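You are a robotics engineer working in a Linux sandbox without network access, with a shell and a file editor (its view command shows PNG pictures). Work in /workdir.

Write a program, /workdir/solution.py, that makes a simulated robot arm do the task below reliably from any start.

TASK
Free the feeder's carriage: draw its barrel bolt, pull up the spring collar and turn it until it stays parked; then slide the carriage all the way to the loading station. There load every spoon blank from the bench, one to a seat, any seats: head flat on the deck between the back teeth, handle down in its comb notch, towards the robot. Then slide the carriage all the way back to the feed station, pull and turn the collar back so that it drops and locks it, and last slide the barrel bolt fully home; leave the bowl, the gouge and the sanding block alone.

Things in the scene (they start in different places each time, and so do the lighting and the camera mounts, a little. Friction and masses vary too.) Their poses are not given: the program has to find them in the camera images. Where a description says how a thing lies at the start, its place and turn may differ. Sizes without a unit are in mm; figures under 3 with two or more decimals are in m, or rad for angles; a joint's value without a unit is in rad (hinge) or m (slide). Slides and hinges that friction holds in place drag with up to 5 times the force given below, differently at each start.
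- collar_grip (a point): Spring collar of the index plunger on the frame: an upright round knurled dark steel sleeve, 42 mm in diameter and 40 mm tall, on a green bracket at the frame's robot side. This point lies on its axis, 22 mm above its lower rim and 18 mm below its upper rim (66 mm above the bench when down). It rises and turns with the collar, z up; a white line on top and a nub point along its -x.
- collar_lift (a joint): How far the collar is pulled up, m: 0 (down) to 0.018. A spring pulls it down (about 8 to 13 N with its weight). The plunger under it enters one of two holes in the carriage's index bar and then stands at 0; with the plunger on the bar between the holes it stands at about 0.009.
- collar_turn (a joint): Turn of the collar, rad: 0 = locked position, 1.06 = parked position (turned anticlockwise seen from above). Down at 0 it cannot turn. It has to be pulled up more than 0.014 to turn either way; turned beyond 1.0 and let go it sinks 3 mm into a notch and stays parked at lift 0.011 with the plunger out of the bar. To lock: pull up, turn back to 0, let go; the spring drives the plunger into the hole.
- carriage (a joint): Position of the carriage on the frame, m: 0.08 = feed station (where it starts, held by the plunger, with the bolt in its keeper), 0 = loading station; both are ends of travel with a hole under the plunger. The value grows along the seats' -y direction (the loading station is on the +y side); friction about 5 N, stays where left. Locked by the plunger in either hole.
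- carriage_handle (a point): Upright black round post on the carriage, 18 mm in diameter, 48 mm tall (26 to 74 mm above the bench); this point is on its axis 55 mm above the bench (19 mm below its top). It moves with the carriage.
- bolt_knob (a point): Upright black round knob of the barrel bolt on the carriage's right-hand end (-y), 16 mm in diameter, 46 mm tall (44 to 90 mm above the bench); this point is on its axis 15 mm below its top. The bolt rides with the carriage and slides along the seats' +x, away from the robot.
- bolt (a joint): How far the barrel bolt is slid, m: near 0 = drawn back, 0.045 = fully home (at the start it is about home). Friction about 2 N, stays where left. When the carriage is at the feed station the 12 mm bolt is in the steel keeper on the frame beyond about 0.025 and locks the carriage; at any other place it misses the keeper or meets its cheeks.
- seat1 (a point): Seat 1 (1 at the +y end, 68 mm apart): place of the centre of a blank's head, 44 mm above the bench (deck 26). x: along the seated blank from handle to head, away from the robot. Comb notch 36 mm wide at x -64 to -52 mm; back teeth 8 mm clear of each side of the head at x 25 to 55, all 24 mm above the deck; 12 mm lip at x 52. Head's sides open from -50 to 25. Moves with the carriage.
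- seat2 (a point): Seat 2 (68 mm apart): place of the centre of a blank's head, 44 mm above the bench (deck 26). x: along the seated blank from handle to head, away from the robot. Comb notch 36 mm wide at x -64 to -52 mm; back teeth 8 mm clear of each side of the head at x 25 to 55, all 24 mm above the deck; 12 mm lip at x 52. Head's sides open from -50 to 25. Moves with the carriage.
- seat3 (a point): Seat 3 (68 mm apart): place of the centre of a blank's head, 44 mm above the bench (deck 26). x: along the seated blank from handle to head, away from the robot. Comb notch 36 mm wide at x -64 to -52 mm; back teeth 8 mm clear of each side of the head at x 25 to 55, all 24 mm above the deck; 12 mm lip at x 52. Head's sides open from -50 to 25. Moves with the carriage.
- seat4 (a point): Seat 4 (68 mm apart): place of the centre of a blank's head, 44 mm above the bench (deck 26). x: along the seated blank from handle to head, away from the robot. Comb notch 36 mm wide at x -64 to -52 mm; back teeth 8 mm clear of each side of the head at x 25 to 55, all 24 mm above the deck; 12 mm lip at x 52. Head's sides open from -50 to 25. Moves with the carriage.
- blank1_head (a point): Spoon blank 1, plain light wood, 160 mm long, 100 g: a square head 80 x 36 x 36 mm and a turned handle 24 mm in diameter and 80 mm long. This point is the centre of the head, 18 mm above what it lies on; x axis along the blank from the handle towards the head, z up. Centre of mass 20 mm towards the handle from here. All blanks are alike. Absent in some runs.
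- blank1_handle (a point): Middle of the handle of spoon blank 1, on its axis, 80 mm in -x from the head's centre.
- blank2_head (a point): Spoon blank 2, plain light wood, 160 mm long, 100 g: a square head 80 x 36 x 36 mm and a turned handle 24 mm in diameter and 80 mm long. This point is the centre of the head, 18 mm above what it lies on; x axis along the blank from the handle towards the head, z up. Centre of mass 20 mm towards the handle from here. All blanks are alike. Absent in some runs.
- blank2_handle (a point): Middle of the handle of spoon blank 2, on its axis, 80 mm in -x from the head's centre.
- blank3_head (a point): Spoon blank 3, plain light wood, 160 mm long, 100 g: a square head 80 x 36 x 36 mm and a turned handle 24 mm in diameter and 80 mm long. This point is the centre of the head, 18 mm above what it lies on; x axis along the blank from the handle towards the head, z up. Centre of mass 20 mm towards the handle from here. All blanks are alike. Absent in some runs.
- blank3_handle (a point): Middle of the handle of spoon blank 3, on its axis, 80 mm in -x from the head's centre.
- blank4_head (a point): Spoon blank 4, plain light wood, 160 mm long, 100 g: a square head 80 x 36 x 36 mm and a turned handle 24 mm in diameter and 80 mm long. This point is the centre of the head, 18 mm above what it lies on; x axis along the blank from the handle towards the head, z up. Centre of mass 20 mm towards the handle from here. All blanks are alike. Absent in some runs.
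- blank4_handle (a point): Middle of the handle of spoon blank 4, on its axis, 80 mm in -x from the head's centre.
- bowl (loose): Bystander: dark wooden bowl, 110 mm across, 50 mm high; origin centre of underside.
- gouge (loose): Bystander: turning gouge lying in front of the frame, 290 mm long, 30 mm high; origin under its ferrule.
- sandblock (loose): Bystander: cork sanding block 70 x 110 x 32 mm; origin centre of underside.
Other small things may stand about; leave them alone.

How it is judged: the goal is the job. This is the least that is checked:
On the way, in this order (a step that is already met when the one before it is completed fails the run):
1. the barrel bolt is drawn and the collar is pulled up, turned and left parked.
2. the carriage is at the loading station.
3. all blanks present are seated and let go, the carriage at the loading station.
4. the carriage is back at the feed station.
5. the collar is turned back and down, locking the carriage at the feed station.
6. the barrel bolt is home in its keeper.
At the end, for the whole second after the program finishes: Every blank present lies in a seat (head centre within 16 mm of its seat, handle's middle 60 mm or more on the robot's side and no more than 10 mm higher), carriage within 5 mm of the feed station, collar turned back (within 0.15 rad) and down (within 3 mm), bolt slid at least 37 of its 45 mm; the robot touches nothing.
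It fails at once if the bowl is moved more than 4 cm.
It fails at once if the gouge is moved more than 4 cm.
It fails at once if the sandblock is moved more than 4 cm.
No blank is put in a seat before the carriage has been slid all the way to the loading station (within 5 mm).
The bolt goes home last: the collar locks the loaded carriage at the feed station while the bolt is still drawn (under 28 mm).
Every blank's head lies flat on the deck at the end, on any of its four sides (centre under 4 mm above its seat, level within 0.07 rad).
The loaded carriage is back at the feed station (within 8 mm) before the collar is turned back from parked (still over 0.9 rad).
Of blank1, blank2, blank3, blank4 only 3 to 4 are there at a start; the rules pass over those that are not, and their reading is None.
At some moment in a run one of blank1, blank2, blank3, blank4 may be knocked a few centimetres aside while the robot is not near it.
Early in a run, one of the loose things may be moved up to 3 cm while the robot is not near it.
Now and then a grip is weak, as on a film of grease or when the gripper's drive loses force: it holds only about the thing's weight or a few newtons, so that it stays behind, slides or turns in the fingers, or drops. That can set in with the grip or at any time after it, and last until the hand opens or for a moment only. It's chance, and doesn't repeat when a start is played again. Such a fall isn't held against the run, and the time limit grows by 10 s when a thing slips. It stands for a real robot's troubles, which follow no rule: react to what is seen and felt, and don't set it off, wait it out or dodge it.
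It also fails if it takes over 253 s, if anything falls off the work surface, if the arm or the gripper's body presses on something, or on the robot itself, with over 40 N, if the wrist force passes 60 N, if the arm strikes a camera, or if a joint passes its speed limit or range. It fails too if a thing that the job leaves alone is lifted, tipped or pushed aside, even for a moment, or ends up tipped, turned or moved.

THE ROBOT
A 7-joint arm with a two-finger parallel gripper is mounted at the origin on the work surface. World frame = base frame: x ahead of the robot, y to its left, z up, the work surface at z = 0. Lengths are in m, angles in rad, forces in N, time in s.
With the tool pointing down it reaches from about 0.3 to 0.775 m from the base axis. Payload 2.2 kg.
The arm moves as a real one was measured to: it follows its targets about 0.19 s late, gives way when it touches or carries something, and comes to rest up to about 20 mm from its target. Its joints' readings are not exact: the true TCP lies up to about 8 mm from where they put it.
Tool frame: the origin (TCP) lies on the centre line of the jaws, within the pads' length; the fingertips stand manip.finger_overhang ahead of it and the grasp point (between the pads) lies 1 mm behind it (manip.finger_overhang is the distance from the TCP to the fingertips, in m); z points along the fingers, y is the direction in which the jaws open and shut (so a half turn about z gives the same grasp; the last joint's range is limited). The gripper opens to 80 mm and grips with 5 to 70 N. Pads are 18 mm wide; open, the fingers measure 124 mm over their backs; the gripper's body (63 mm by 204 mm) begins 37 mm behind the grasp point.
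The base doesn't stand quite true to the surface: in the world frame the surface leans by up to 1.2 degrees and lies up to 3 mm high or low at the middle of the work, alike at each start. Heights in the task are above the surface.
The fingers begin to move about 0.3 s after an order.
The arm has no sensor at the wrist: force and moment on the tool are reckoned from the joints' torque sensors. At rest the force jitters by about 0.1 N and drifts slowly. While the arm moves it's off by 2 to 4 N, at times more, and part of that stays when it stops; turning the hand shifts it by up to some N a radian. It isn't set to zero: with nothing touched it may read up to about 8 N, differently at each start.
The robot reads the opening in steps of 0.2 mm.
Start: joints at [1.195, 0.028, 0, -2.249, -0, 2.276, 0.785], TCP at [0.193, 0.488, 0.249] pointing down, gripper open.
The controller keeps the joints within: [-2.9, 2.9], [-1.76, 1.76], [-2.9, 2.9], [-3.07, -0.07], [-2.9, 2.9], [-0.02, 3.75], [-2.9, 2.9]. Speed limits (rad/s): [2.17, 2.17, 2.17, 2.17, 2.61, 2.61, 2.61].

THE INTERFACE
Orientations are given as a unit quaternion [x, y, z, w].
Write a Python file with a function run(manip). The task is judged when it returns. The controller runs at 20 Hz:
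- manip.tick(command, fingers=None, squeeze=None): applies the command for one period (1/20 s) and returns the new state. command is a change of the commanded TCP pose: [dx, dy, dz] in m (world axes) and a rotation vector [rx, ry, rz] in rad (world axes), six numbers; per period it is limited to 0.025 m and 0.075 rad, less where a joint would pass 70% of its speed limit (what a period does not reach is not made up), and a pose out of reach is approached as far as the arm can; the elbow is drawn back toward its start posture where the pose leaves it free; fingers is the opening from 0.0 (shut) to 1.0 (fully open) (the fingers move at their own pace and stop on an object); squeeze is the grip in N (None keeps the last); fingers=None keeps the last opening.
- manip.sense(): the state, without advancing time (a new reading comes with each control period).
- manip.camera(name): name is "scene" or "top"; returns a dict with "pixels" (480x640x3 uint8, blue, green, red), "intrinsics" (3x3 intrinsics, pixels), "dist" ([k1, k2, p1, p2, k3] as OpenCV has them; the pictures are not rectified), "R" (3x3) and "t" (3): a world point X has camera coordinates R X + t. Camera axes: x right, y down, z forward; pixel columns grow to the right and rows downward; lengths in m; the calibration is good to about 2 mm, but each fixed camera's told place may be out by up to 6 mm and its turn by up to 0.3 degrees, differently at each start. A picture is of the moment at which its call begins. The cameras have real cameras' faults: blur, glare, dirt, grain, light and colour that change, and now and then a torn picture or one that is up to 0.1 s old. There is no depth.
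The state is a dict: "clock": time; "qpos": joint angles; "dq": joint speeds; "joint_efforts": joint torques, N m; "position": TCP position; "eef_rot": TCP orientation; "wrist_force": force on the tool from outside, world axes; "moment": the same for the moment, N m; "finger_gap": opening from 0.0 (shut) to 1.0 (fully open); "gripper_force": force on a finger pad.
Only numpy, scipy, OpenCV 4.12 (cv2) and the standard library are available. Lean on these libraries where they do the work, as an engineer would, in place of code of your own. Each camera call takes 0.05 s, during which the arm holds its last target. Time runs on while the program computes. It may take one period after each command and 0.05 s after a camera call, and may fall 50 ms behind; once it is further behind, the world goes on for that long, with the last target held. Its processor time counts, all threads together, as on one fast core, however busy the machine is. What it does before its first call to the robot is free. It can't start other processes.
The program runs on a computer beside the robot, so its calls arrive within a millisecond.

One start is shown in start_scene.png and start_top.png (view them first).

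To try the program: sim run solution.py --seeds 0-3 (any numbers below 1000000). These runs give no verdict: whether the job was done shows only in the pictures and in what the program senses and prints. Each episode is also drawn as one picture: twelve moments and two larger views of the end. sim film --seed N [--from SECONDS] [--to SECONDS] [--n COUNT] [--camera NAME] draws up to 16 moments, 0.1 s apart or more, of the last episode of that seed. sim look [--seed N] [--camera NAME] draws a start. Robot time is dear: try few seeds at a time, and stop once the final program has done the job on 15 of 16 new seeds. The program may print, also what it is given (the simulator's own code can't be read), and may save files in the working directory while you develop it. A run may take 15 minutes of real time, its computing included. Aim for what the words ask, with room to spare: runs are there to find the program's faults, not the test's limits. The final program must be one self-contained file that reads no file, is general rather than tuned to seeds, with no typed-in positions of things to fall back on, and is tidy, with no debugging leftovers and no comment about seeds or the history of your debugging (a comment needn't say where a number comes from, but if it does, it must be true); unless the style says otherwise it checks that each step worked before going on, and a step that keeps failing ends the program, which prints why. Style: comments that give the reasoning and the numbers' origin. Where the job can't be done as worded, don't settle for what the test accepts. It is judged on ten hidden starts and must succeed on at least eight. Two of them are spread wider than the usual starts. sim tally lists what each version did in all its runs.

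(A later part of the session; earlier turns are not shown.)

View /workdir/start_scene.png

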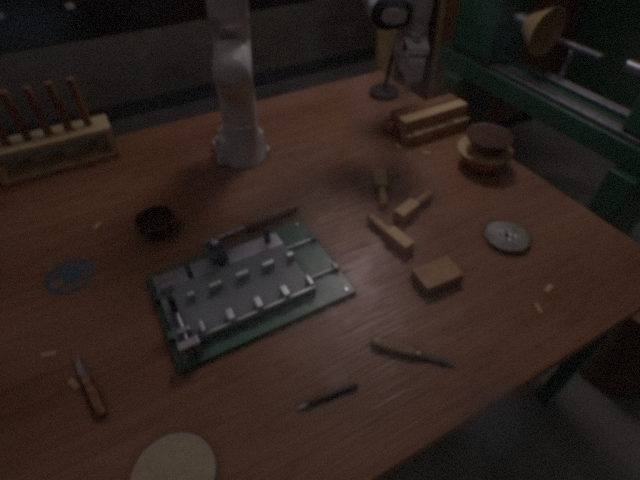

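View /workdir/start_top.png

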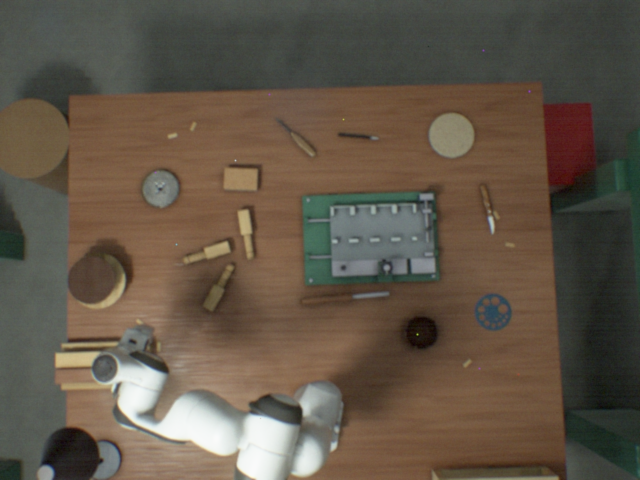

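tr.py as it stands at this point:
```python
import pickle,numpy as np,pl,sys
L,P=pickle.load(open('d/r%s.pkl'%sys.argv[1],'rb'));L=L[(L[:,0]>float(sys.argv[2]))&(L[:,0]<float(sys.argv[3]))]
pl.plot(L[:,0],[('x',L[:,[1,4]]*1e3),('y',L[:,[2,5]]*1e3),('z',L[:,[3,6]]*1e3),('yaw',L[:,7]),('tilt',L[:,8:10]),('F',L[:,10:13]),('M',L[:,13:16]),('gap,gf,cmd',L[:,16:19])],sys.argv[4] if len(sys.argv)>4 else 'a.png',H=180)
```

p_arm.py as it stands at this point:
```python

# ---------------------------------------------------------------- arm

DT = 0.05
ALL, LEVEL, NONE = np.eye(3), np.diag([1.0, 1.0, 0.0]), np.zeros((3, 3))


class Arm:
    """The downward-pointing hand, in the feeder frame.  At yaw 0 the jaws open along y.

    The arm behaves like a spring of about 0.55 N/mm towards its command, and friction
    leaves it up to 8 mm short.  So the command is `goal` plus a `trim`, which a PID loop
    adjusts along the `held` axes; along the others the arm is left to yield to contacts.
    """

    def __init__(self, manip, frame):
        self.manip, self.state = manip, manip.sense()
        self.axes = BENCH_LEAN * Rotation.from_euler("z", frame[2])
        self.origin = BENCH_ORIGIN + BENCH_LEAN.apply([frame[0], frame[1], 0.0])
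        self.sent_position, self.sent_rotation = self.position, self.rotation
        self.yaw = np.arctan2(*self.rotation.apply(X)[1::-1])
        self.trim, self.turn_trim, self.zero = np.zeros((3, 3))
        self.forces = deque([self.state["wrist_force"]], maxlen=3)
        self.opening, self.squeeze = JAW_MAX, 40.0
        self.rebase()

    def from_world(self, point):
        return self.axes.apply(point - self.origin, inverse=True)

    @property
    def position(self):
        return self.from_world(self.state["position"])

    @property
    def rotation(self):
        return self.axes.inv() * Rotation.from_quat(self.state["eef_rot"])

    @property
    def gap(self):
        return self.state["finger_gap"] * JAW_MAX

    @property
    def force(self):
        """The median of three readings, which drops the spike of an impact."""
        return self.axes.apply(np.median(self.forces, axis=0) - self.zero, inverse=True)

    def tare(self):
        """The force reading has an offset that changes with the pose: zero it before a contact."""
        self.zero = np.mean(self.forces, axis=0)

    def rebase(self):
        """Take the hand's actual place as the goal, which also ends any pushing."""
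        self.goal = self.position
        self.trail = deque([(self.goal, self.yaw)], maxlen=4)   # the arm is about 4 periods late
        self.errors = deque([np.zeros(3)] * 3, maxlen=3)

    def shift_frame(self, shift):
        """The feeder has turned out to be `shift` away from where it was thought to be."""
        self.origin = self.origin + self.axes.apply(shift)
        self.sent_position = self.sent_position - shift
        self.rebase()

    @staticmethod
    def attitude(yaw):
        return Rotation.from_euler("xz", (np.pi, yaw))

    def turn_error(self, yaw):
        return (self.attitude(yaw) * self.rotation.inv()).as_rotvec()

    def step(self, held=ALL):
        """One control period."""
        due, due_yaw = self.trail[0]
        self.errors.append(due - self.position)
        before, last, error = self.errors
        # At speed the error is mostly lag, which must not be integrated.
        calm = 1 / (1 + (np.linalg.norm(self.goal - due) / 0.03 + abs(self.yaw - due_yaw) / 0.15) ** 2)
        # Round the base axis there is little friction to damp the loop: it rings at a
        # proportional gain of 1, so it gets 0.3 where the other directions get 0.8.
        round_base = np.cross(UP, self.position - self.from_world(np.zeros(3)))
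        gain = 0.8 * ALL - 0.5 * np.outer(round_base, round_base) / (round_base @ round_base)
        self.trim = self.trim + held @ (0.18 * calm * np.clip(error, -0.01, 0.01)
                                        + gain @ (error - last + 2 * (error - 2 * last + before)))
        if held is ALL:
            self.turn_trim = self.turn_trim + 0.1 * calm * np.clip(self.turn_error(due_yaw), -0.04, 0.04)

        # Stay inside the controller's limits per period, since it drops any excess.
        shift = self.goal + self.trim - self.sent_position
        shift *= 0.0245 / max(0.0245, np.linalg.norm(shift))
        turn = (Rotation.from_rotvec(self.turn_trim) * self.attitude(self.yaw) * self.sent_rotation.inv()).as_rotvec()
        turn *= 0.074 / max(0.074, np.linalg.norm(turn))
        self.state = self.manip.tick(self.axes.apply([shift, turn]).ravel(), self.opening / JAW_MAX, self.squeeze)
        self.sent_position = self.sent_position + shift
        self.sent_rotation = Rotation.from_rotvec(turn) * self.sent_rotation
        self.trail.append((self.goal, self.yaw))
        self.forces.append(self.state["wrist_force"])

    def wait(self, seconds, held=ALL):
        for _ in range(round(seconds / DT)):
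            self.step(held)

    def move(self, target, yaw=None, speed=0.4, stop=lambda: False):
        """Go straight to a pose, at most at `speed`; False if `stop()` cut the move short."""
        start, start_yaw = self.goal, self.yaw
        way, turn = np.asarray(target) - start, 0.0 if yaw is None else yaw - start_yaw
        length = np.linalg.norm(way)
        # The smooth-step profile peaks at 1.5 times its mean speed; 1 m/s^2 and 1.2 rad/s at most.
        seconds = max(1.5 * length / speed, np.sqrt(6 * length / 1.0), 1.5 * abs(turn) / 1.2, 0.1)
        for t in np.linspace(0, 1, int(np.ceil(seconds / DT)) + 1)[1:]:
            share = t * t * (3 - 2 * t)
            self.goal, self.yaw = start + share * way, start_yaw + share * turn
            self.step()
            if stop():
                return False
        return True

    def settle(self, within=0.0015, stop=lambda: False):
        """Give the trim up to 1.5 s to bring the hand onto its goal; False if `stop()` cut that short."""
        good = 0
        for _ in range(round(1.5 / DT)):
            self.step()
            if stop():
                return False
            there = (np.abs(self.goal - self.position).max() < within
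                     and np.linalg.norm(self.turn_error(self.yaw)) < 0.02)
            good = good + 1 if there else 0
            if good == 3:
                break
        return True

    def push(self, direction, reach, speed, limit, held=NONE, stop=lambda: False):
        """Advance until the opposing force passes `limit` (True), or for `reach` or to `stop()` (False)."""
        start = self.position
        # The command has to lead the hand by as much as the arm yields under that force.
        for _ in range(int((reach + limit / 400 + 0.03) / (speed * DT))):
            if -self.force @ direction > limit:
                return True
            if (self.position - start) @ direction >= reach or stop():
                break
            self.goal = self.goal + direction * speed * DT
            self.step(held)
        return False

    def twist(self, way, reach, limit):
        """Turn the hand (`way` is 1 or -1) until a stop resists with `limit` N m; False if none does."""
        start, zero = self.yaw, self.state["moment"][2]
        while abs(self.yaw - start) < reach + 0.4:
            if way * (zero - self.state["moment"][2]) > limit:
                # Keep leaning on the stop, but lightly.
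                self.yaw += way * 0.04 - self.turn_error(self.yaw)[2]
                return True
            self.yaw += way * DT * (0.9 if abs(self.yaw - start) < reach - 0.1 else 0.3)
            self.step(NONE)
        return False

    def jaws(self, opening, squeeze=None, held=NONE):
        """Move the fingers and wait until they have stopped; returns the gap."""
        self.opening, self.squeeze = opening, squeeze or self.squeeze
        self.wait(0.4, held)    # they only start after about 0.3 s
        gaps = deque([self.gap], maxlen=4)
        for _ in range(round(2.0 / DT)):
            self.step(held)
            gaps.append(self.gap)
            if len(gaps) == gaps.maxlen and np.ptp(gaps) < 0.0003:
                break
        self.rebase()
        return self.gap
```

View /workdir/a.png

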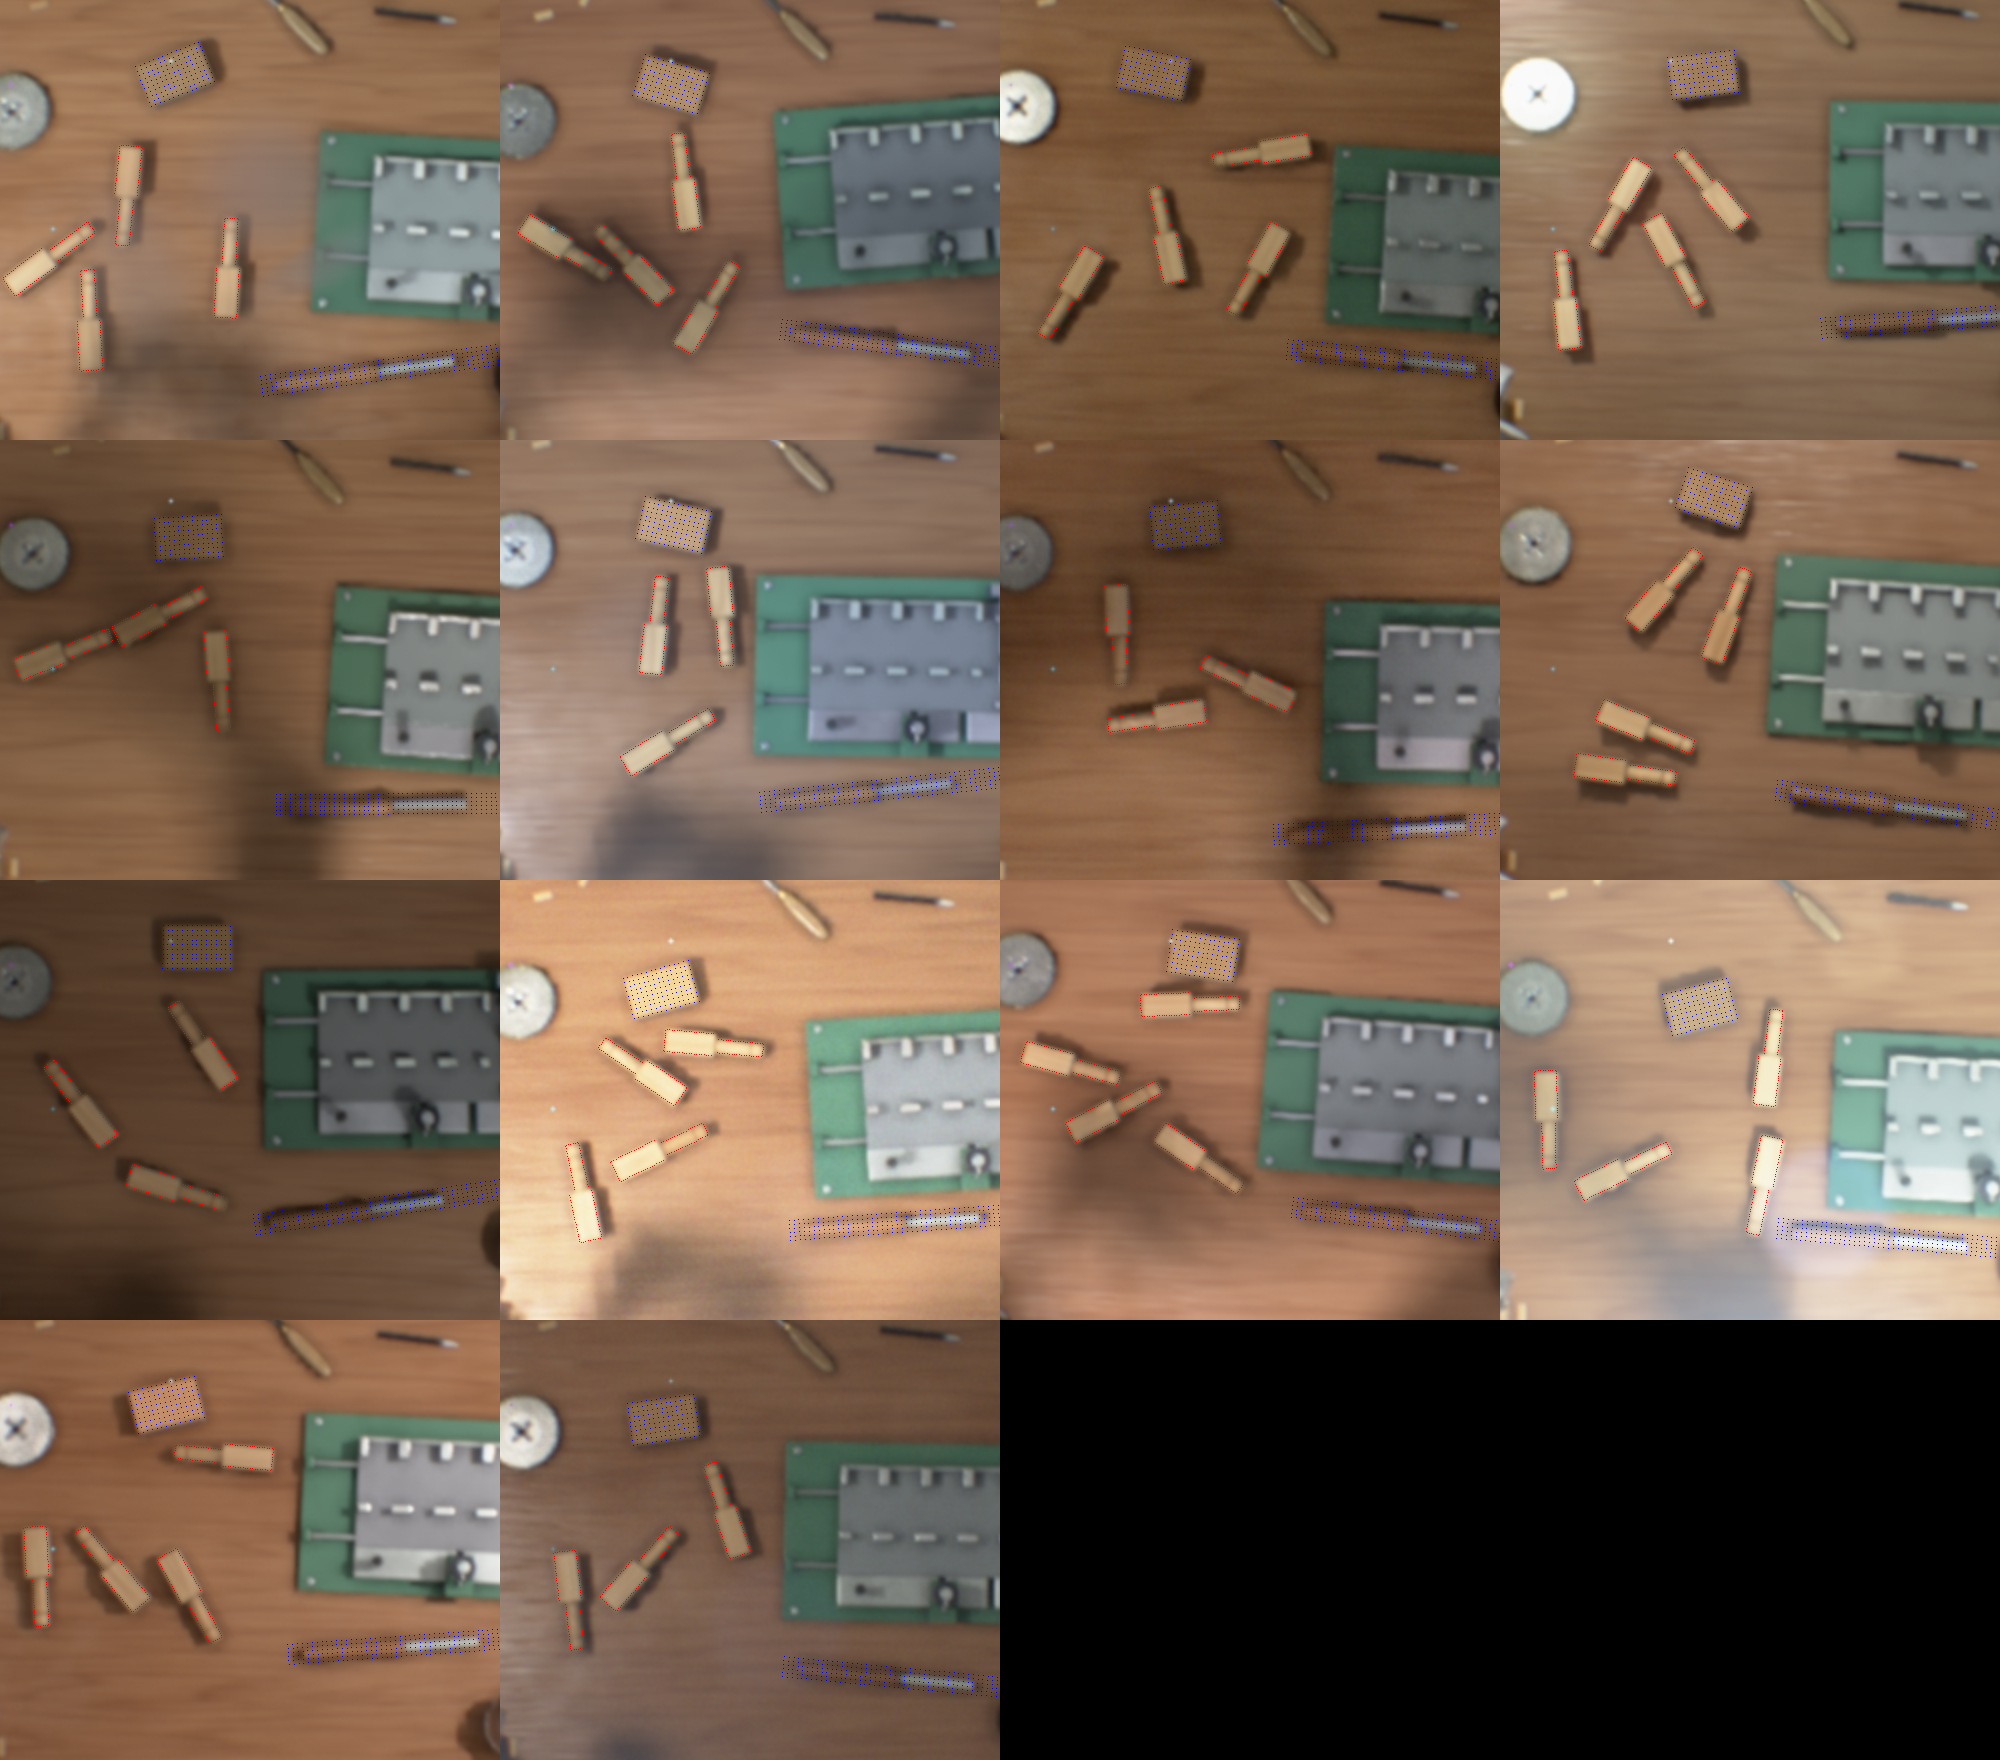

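```bash
cd /workdir; cat > dbg2.py <<'E'

_r=lambda v:np.round(np.asarray(v,float)*1e3,1).tolist()
def _w(o,n,f):
    g=getattr(o,n) if not isinstance(o,dict) else o[n]
    def h(*a,**k):
        r=g(*a,**k); f(r,*a); return r
    setattr(o,n,h) if not isinstance(o,dict) else o.__setitem__(n,h)
_w(globals(),'find_blanks',lambda r,*a:print('   B',' '.join('%s f%d q%.2f'%(_r(b.pose),b.floor*1e3,b.fit) for b in r)))
_w(Arm,'shift_frame',lambda r,s,d:print('   shift',_r(d),'gap',_r(s.gap)))
_w(Arm,'push',lambda r,s,d,*a:print('   %.1f push'%s.state['clock'],d,r,_r(s.position),s.force.round(0),_r(s.gap)))
_w(Job,'lay',lambda r,s,*a:print('   lay',r and _r(r),_r(a[0])))
_w(Job,'carry',lambda r,s,g,*a:print('   grasp',_r([g.merit,g.along,g.opening])))
E
cat > mk.sh <<'E'
cat p_head.py p_vis.py p_arm.py p_job.py > solution.py; cat solution.py dbg2.py dbg.py > dev.py
E
sh mk.sh; time sim run dev.py --seeds 0-1
```

```text
seed 0: ran (51.91 s, 0.96 s of it while the program computed)
  peaks (forces smoothed over 0.04 s; joint_speed as a share of its limit): {'wrist_N': 28.29, 'joint_speed': 0.52}
  printed:
       B [-172.3, 364.5, 3147.2] f0 q0.74 [-156.0, 680.9, 2274.1] f0 q0.68 [14.8, 533.5, -38.4] f0 q0.67 [-266.6, 576.4, -3018.6] f0 q0.64
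       shift [4.6, -5.0, -0.0] gap 41.2
       shift [-0.8, -0.9, -0.0] gap 41.2
       19.2 push [-1. -0. -0.] False [-66.0, -173.3, 73.4] [9. 1. 2.] 15.0
       20.0 push [-1. -0. -0.] True [-77.1, -173.3, 73.3] [18. -0. -1.] 15.2
     21.1 s  the bolt is at its stop
       27.7 push [0. 0. 1.] True [-148.3, -30.1, 84.8] [  5.  -3. -23.] 41.0
       30.8 push [-0. -0. -1.] False [-149.0, -29.0, 76.5] [-5.  7.  3.] 41.0
     31.7 s  the collar slipped
       36.3 push [0. 0. 1.] True [-150.9, -30.1, 78.1] [  6.  -4. -25.] 41.0
       38.0 push [-0. -0. -1.] False [-151.1, -30.0, 69.8] [-1.  0.  4.] 41.0
     38.8 s  the collar slipped
       42.2 push [0. 0. 1.] True [-150.0, -30.3, 78.5] [  4.  -3. -23.] 41.0
       43.9 push [-0. -0. -1.] False [-150.2, -30.2, 70.3] [-1.  2.  1.] 41.0
     44.7 s  the collar slipped
       48.1 push [0. 0. 1.] True [-149.2, -30.3, 80.0] [  4.  -3. -23.] 41.0
       49.8 push [-0. -0. -1.] False [-149.4, -30.2, 71.7] [0. 3. 4.] 41.0
     50.6 s  the collar slipped
    Stopped: the collar does not stay parked.
    TAG 7479 t=50.6
seed 1: ran (52.19 s, 0.94 s of it while the program computed)
  peaks (forces smoothed over 0.04 s; joint_speed as a share of its limit): {'wrist_N': 27.85, 'joint_speed': 0.52}
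  printed:
       B [-46.5, 378.7, -3070.8] f0 q0.83 [-80.5, 611.7, 952.0] f0 q0.81 [-163.6, 448.6, -2426.0] f0 q0.80 [-245.4, 377.7, 2537.2] f0 q0.76
       shift [6.1, -6.5, -0.0] gap 41.2
       shift [-3.4, -3.6, -0.0] gap 41.2
       18.9 push [-1. -0. -0.] False [-65.4, -173.2, 73.3] [6. 2. 1.] 15.0
       19.6 push [-1. -0. -0.] True [-77.4, -173.1, 73.3] [14. -1. -1.] 15.0
     20.7 s  the bolt is at its stop
       27.3 push [0. 0. 1.] True [-148.5, -30.1, 85.1] [  5.  -4. -23.] 41.0
       29.8 push [-0. -0. -1.] False [-148.9, -29.2, 79.3] [-1.  1.  3.] 41.0
     30.7 s  the collar slipped
       35.5 push [0. 0. 1.] True [-149.0, -30.1, 75.9] [  5.  -3. -25.] 41.0
       37.5 push [-0. -0. -1.] False [-150.1, -30.0, 67.6] [2. 0. 2.] 41.2
     38.3 s  the collar slipped
       42.5 push [0. 0. 1.] True [-148.6, -30.2, 80.9] [  6.  -3. -21.] 41.0
       44.1 push [-0. -0. -1.] False [-148.8, -30.2, 72.6] [ 2. -1.  0.] 41.0
     45.0 s  the collar slipped
       48.4 push [0. 0. 1.] True [-150.4, -30.1, 80.3] [  8.  -4. -23.] 41.0
       50.0 push [-0. -0. -1.] False [-150.7, -30.0, 72.0] [4. 0. 4.] 41.0
     50.9 s  the collar slipped
    Stopped: the collar does not stay parked.
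    TAG 3023 t=50.9
seed 0 drawn, picture: /workdir/pics/film_19_0.png
seed 1 drawn, picture: /workdir/pics/film_19_1.png
2 run

real	1m53.574s
user	0m0.035s
sys	0m0.018s
```

```bash
cd /workdir; python3 - <<'E'
s=open('p_arm.py').read()
s=s.replace("""        for _ in range(int((reach + limit / 400 + 0.03) / (speed * DT))):""","""        while (self.goal - self.position) @ direction < limit / 400 + 0.04:""")
s=s.replace("# The command has to lead the hand by as much as the arm yields under that force.","# The command has to lead the hand by as much as the arm yields under that force, but no more.")
open('p_arm.py','w').write(s)
E
sh mk.sh; python3 tr.py 3023 5 33;  sim run dev.py --seeds 0-1
```

View /workdir/a.png

```text
seed 0: stopped at 222.17 s: the program stopped with an error, or used up its computing time (222.17 s, 9.42 s of it while the program computed)
  peaks (forces smoothed over 0.04 s; joint_speed as a share of its limit): {'wrist_N': 31.73, 'joint_speed': 0.64}
  printed:
    Traceback (most recent call last):
      File "/workdir/dev.py", line 790, in run
        _pk.dump((np.array(s.L),s.P),open('/workdir/d/r%s.pkl'%tag,'wb'))
        ~~~~~~~~^^^^^^^^^^^^^^^^^^^^^^^^^^^^^^^^^^^^^^^^^^^^^^^^^^^^^^^^^
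    OSError: [Errno 27] File too large
       B [-172.3, 364.5, -3136.7] f0 q0.74 [-156.0, 680.9, 2274.2] f0 q0.68 [14.8, 533.5, -38.6] f0 q0.67 [-266.5, 576.4, -3018.7] f0 q0.64
       shift [4.6, -5.0, -0.0] gap 41.2
       shift [-0.8, -0.9, -0.0] gap 41.2
       19.0 push [-1. -0. -0.] False [-66.0, -173.3, 73.4] [9. 0. 2.] 15.0
       19.8 push [-1. -0. -0.] True [-77.1, -173.3, 73.3] [18. -1. -1.] 15.2
     20.9 s  the bolt is at its stop
       27.5 push [0. 0. 1.] True [-148.3, -30.1, 84.8] [  6.  -4. -24.] 41.0
       30.6 push [-0. -0. -1.] True [-149.0, -29.0, 76.5] [-4.  6.  4.] 41.0
     31.5 s  the collar is parked
       39.0 push [0. 1. 0.] False [-143.6, 174.5, 61.5] [  1. -12.  -2.] 17.2
       40.0 push [0. 1. 0.] True [-143.5, 188.1, 61.5] [  1. -21.  -3.] 17.2
     41.1 s  the carriage is at its stop
       B [-171.9, 364.5, -3135.9] f0 q0.71 [-266.8, 576.6, -3022.5] f0 q0.68 [-156.0, 680.9, 2274.1] f0 q0.68 [14.8, 533.5, -40.7] f0 q0.67
       61.8 push [-0. -0. -1.] True [-17.7, -22.4, 42.1] [-2.  1.  9.] 35.4
       lay -3.1 [-19.0, -22.0]
       grasp [13.0, -20.0, 62.0]
     62.5 s  blank put in seat 4
       B [2.7, -21.7, -4.5] f26 q0.88 [-267.8, 576.2, -3052.1] f0 q0.72 [-225.0, 682.6, 2423.9] f0 q0.67 [14.8, 533.6, -38.8] f0 q0.67
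       84.1 push [-0. -0. -1.] True [-17.8, 45.5, 44.4] [-2.  2.  7.] 35.6
       lay 0.2 [-19.0, 46.0]
       grasp [13.0, -20.0, 62.0]
     84.8 s  blank put in seat 3
       94.6 push [0. 1. 0.] False [-142.2, 187.3, 61.9] [ 2.  0. -1.] 17.2
       95.8 push [0. 1. 0.] True [-142.2, 187.8, 61.9] [ -1. -14.   0.] 17.2
     96.9 s  the carriage is at its stop
       106.0 push [0. 1. 0.] False [-140.8, 187.3, 61.9] [ 2.  0. -0.] 17.2
       107.2 push [0. 1. 0.] True [-140.8, 187.8, 61.8] [ -1. -14.   1.] 17.2
    108.3 s  the carriage is at its stop
       B [2.5, -21.9, -4.4] f26 q0.90 [5.8, 45.5, -23.0] f26 q0.87 [-225.0, 682.6, 2422.5] f0 q0.67 [14.8, 533.6, -38.6] f0 q0.66
       126.0 push [-0. -0. -1.] True [-18.1, 113.8, 42.9] [-2.  1.  7.] 35.6
       lay -0.2 [-19.0, 114.0]
       grasp [13.0, -20.0, 62.0]
    126.8 s  blank put in seat 2
       B [2.6, -22.0, -4.7] f26 q0.90 [9.7, 113.3, -16.1] f26 q0.89 [5.8, 45.6, -22.1] f26 q0.88 [14.8, 533.6, -38.9] f0 q0.66
       142.3 push [-0. -0. -1.] True [-18.6, 113.8, 43.1] [-2.  1.  6.] 35.6
       lay -0.1 [-19.0, 114.0]
       grasp [6.0, -20.0, 48.0]
    143.0 s  blank put in seat 2
       152.6 push [0. 1. 0.] False [-139.4, 187.3, 61.9] [ 1.  0. -1.] 17.2
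       153.8 push [0. 1. 0.] True [-139.4, 187.8, 61.9] [ -1. -14.   0.] 17.2
    154.9 s  the carriage is at its stop
       164.0 push [0. 1. 0.] False [-138.0, 187.2, 61.9] [ 2.  0. -0.] 17.2
       165.3 push [0. 1. 0.] True [-137.9, 187.8, 61.9] [ -0. -15.   0.] 17.2
    166.4 s  the carriage is at its stop
       B [2.5, -22.3, -7.7] f26 q0.90 [5.7, 45.5, -22.1] f26 q0.88 [0.1, 113.8, -15.1] f26 q0.88 [14.8, 533.6, -38.1] f0 q0.66
       182.8 push [-0. -0. -1.] True [-17.2, 181.8, 44.4] [-2. -1.  6.] 35.6
       lay 0.0 [-19.0, 182.0]
       grasp [13.0, -20.0, 62.0]
    183.5 s  blank put in seat 1
       B [2.5, -22.3, -7.6] f26 q0.90 [0.2, 113.8, -15.5] f26 q0.89 [5.7, 45.5, -22.1] f26 q0.88 [1.5, 181.4, 1.1] f26 q0.80
    188.3 s  all 4 blanks are seated
       196.2 push [-0. -1. -0.] False [-136.9, 116.1, 62.3] [ 5. 14. -4.] 17.2
       197.0 push [-0. -1. -0.] True [-136.9, 105.5, 62.3] [ 4. 22. -3.] 17.2
    198.1 s  the carriage is at its stop
       204.0 push [0. 0. 1.] True [-149.9, -30.1, 84.5] [  8.  -6. -24.] 41.0
       207.5 push [-0. -0. -1.] True [-149.8, -29.8, 65.7] [-1. -6.  4.] 41.0
    208.4 s  the collar is down
       215.0 push [1. 0. 0.] False [-42.9, -173.4, 74.8] [-8. -1. -2.] 15.0
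       215.7 push [1. 0. 0.] True [-30.4, -173.5, 74.8] [-17.   2.   2.] 15.0
    216.8 s  the bolt is at its stop
       B [6.1, -34.7, -16.5] f26 q0.89 [2.3, -102.2, -9.1] f26 q0.89 [1.4, 101.6, 8.6] f26 q0.88 [-0.4, 34.0, -14.3] f26 q0.88
    222.2 s  done: 4 blanks loaded, carriage locked and bolted
    TAG 7479 t=220.7
seed 1: stopped at 170.11 s: the program stopped with an error, or used up its computing time (170.11 s, 7.91 s of it while the program computed)
  peaks (forces smoothed over 0.04 s; joint_speed as a share of its limit): {'wrist_N': 30.7, 'joint_speed': 0.64}
  printed:
    Traceback (most recent call last):
      File "/workdir/dev.py", line 790, in run
        _pk.dump((np.array(s.L),s.P),open('/workdir/d/r%s.pkl'%tag,'wb'))
        ~~~~~~~~^^^^^^^^^^^^^^^^^^^^^^^^^^^^^^^^^^^^^^^^^^^^^^^^^^^^^^^^^
    OSError: [Errno 27] File too large
       B [-46.5, 378.8, -3071.8] f0 q0.83 [-80.4, 611.7, 951.6] f0 q0.81 [-163.6, 448.6, -2425.7] f0 q0.80 [-245.3, 377.6, 2537.6] f0 q0.76
       shift [6.1, -6.5, -0.0] gap 41.2
       shift [-3.4, -3.6, -0.0] gap 41.2
       19.0 push [-1. -0. -0.] False [-65.4, -173.2, 73.3] [6. 1. 2.] 15.0
       19.7 push [-1. -0. -0.] True [-77.4, -173.1, 73.3] [15. -1. -1.] 15.0
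     20.8 s  the bolt is at its stop
       27.4 push [0. 0. 1.] True [-148.5, -30.1, 85.1] [  4.  -3. -23.] 41.0
       29.8 push [-0. -0. -1.] True [-148.8, -29.3, 79.6] [-2.  1.  3.] 41.0
     30.6 s  the collar is parked
       38.0 push [0. 1. 0.] False [-143.8, 175.6, 61.5] [  0. -12.  -1.] 17.2
       38.8 push [0. 1. 0.] True [-143.8, 188.0, 61.5] [  3. -20.  -2.] 17.2
     39.9 s  the carriage is at its stop
       B [-163.7, 449.0, -2423.1] f0 q0.84 [-118.9, 671.7, 570.8] f0 q0.82 [-46.5, 378.7, -3071.6] f0 q0.82 [-245.3, 377.1, 2545.6] f0 q0.78
       56.8 push [-0. -0. -1.] True [-17.5, -22.8, 43.7] [-1.  1.  7.] 35.6
       lay 0.5 [-19.0, -22.0]
       grasp [13.0, -20.0, 62.0]
     57.6 s  blank put in seat 4
       B [1.1, -21.3, -2.2] f26 q0.94 [-119.1, 671.6, 572.7] f0 q0.83 [-46.5, 378.7, -3071.9] f0 q0.82 [-245.3, 377.1, 2545.6] f0 q0.79
       75.5 push [-0. -0. -1.] True [-18.2, 46.0, 35.4] [0. 1. 6.] 35.6
       lay -8.4 [-19.0, 46.0]
       grasp [13.0, -20.0, 62.0]
     76.2 s  blank put in seat 3
       B [1.1, -21.3, -3.4] f26 q0.94 [5.5, 45.7, -8.0] f26 q0.93 [-46.5, 378.7, -3071.2] f0 q0.82 [-245.3, 377.1, 2545.8] f0 q0.79
       96.7 push [-0. -0. -1.] True [-17.4, 113.7, 43.9] [-3. -0.  7.] 35.6
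       lay 0.4 [-19.0, 114.0]
       grasp [13.0, -20.0, 62.0]
     97.5 s  blank put in seat 2
       B [1.1, -21.3, -2.6] f26 q0.94 [5.5, 45.7, -8.3] f26 q0.94 [3.6, 113.2, -11.0] f26 q0.93 [-245.3, 377.1, 2545.9] f0 q0.79
       116.8 push [-0. -0. -1.] True [-17.4, 181.9, 45.2] [-1.  0.  6.] 35.6
       lay 0.1 [-19.0, 182.0]
       grasp [13.0, -20.0, 62.0]
    117.6 s  blank put in seat 1
       B [7.7, 180.7, -5.8] f26 q0.94 [1.1, -21.3, -2.4] f26 q0.94 [5.6, 45.7, -8.6] f26 q0.94 [3.6, 113.2, -10.1] f26 q0.93
       131.9 push [-0. -0. -1.] True [-18.9, 182.0, 43.6] [-1.  1.  6.] 35.6
       lay -0.1 [-19.0, 182.0]
       grasp [6.0, -20.0, 48.0]
    132.7 s  blank put in seat 1
       B [-0.4, 180.8, -11.7] f26 q0.94 [1.1, -21.3, -3.3] f26 q0.94 [5.6, 45.7, -8.6] f26 q0.94 [3.6, 113.3, -10.2] f26 q0.93
    137.3 s  all 4 blanks are seated
       145.3 push [-0. -1. -0.] False [-143.2, 116.5, 62.3] [ 3. 13. -4.] 17.2
       146.2 push [-0. -1. -0.] True [-143.2, 105.5, 62.4] [ 2. 22. -2.] 17.2
    147.3 s  the carriage is at its stop
       153.1 push [0. 0. 1.] True [-150.0, -29.9, 81.6] [  9.  -5. -25.] 41.0
       155.9 push [-0. -0. -1.] True [-150.7, -29.8, 63.0] [-2.  0.  3.] 41.0
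    156.8 s  the collar is down
       162.8 push [1. 0. 0.] False [-42.5, -174.8, 73.6] [-5. -0.  0.] 15.0
       163.5 push [1. 0. 0.] True [-31.1, -174.9, 73.6] [-15.   4.   3.] 15.0
    164.6 s  the bolt is at its stop
       B [5.1, -34.2, -3.2] f26 q0.94 [-0.8, 101.0, -6.1] f26 q0.94 [3.2, 33.4, -8.9] f26 q0.93 [1.1, -101.0, -0.6] f26 q0.93
    170.1 s  done: 4 blanks loaded, carriage locked and bolted
    TAG 3023 t=168.5
seed 0 drawn, picture: /workdir/pics/film_21_0.png
seed 1 drawn, picture: /workdir/pics/film_21_1.png
2 run
```

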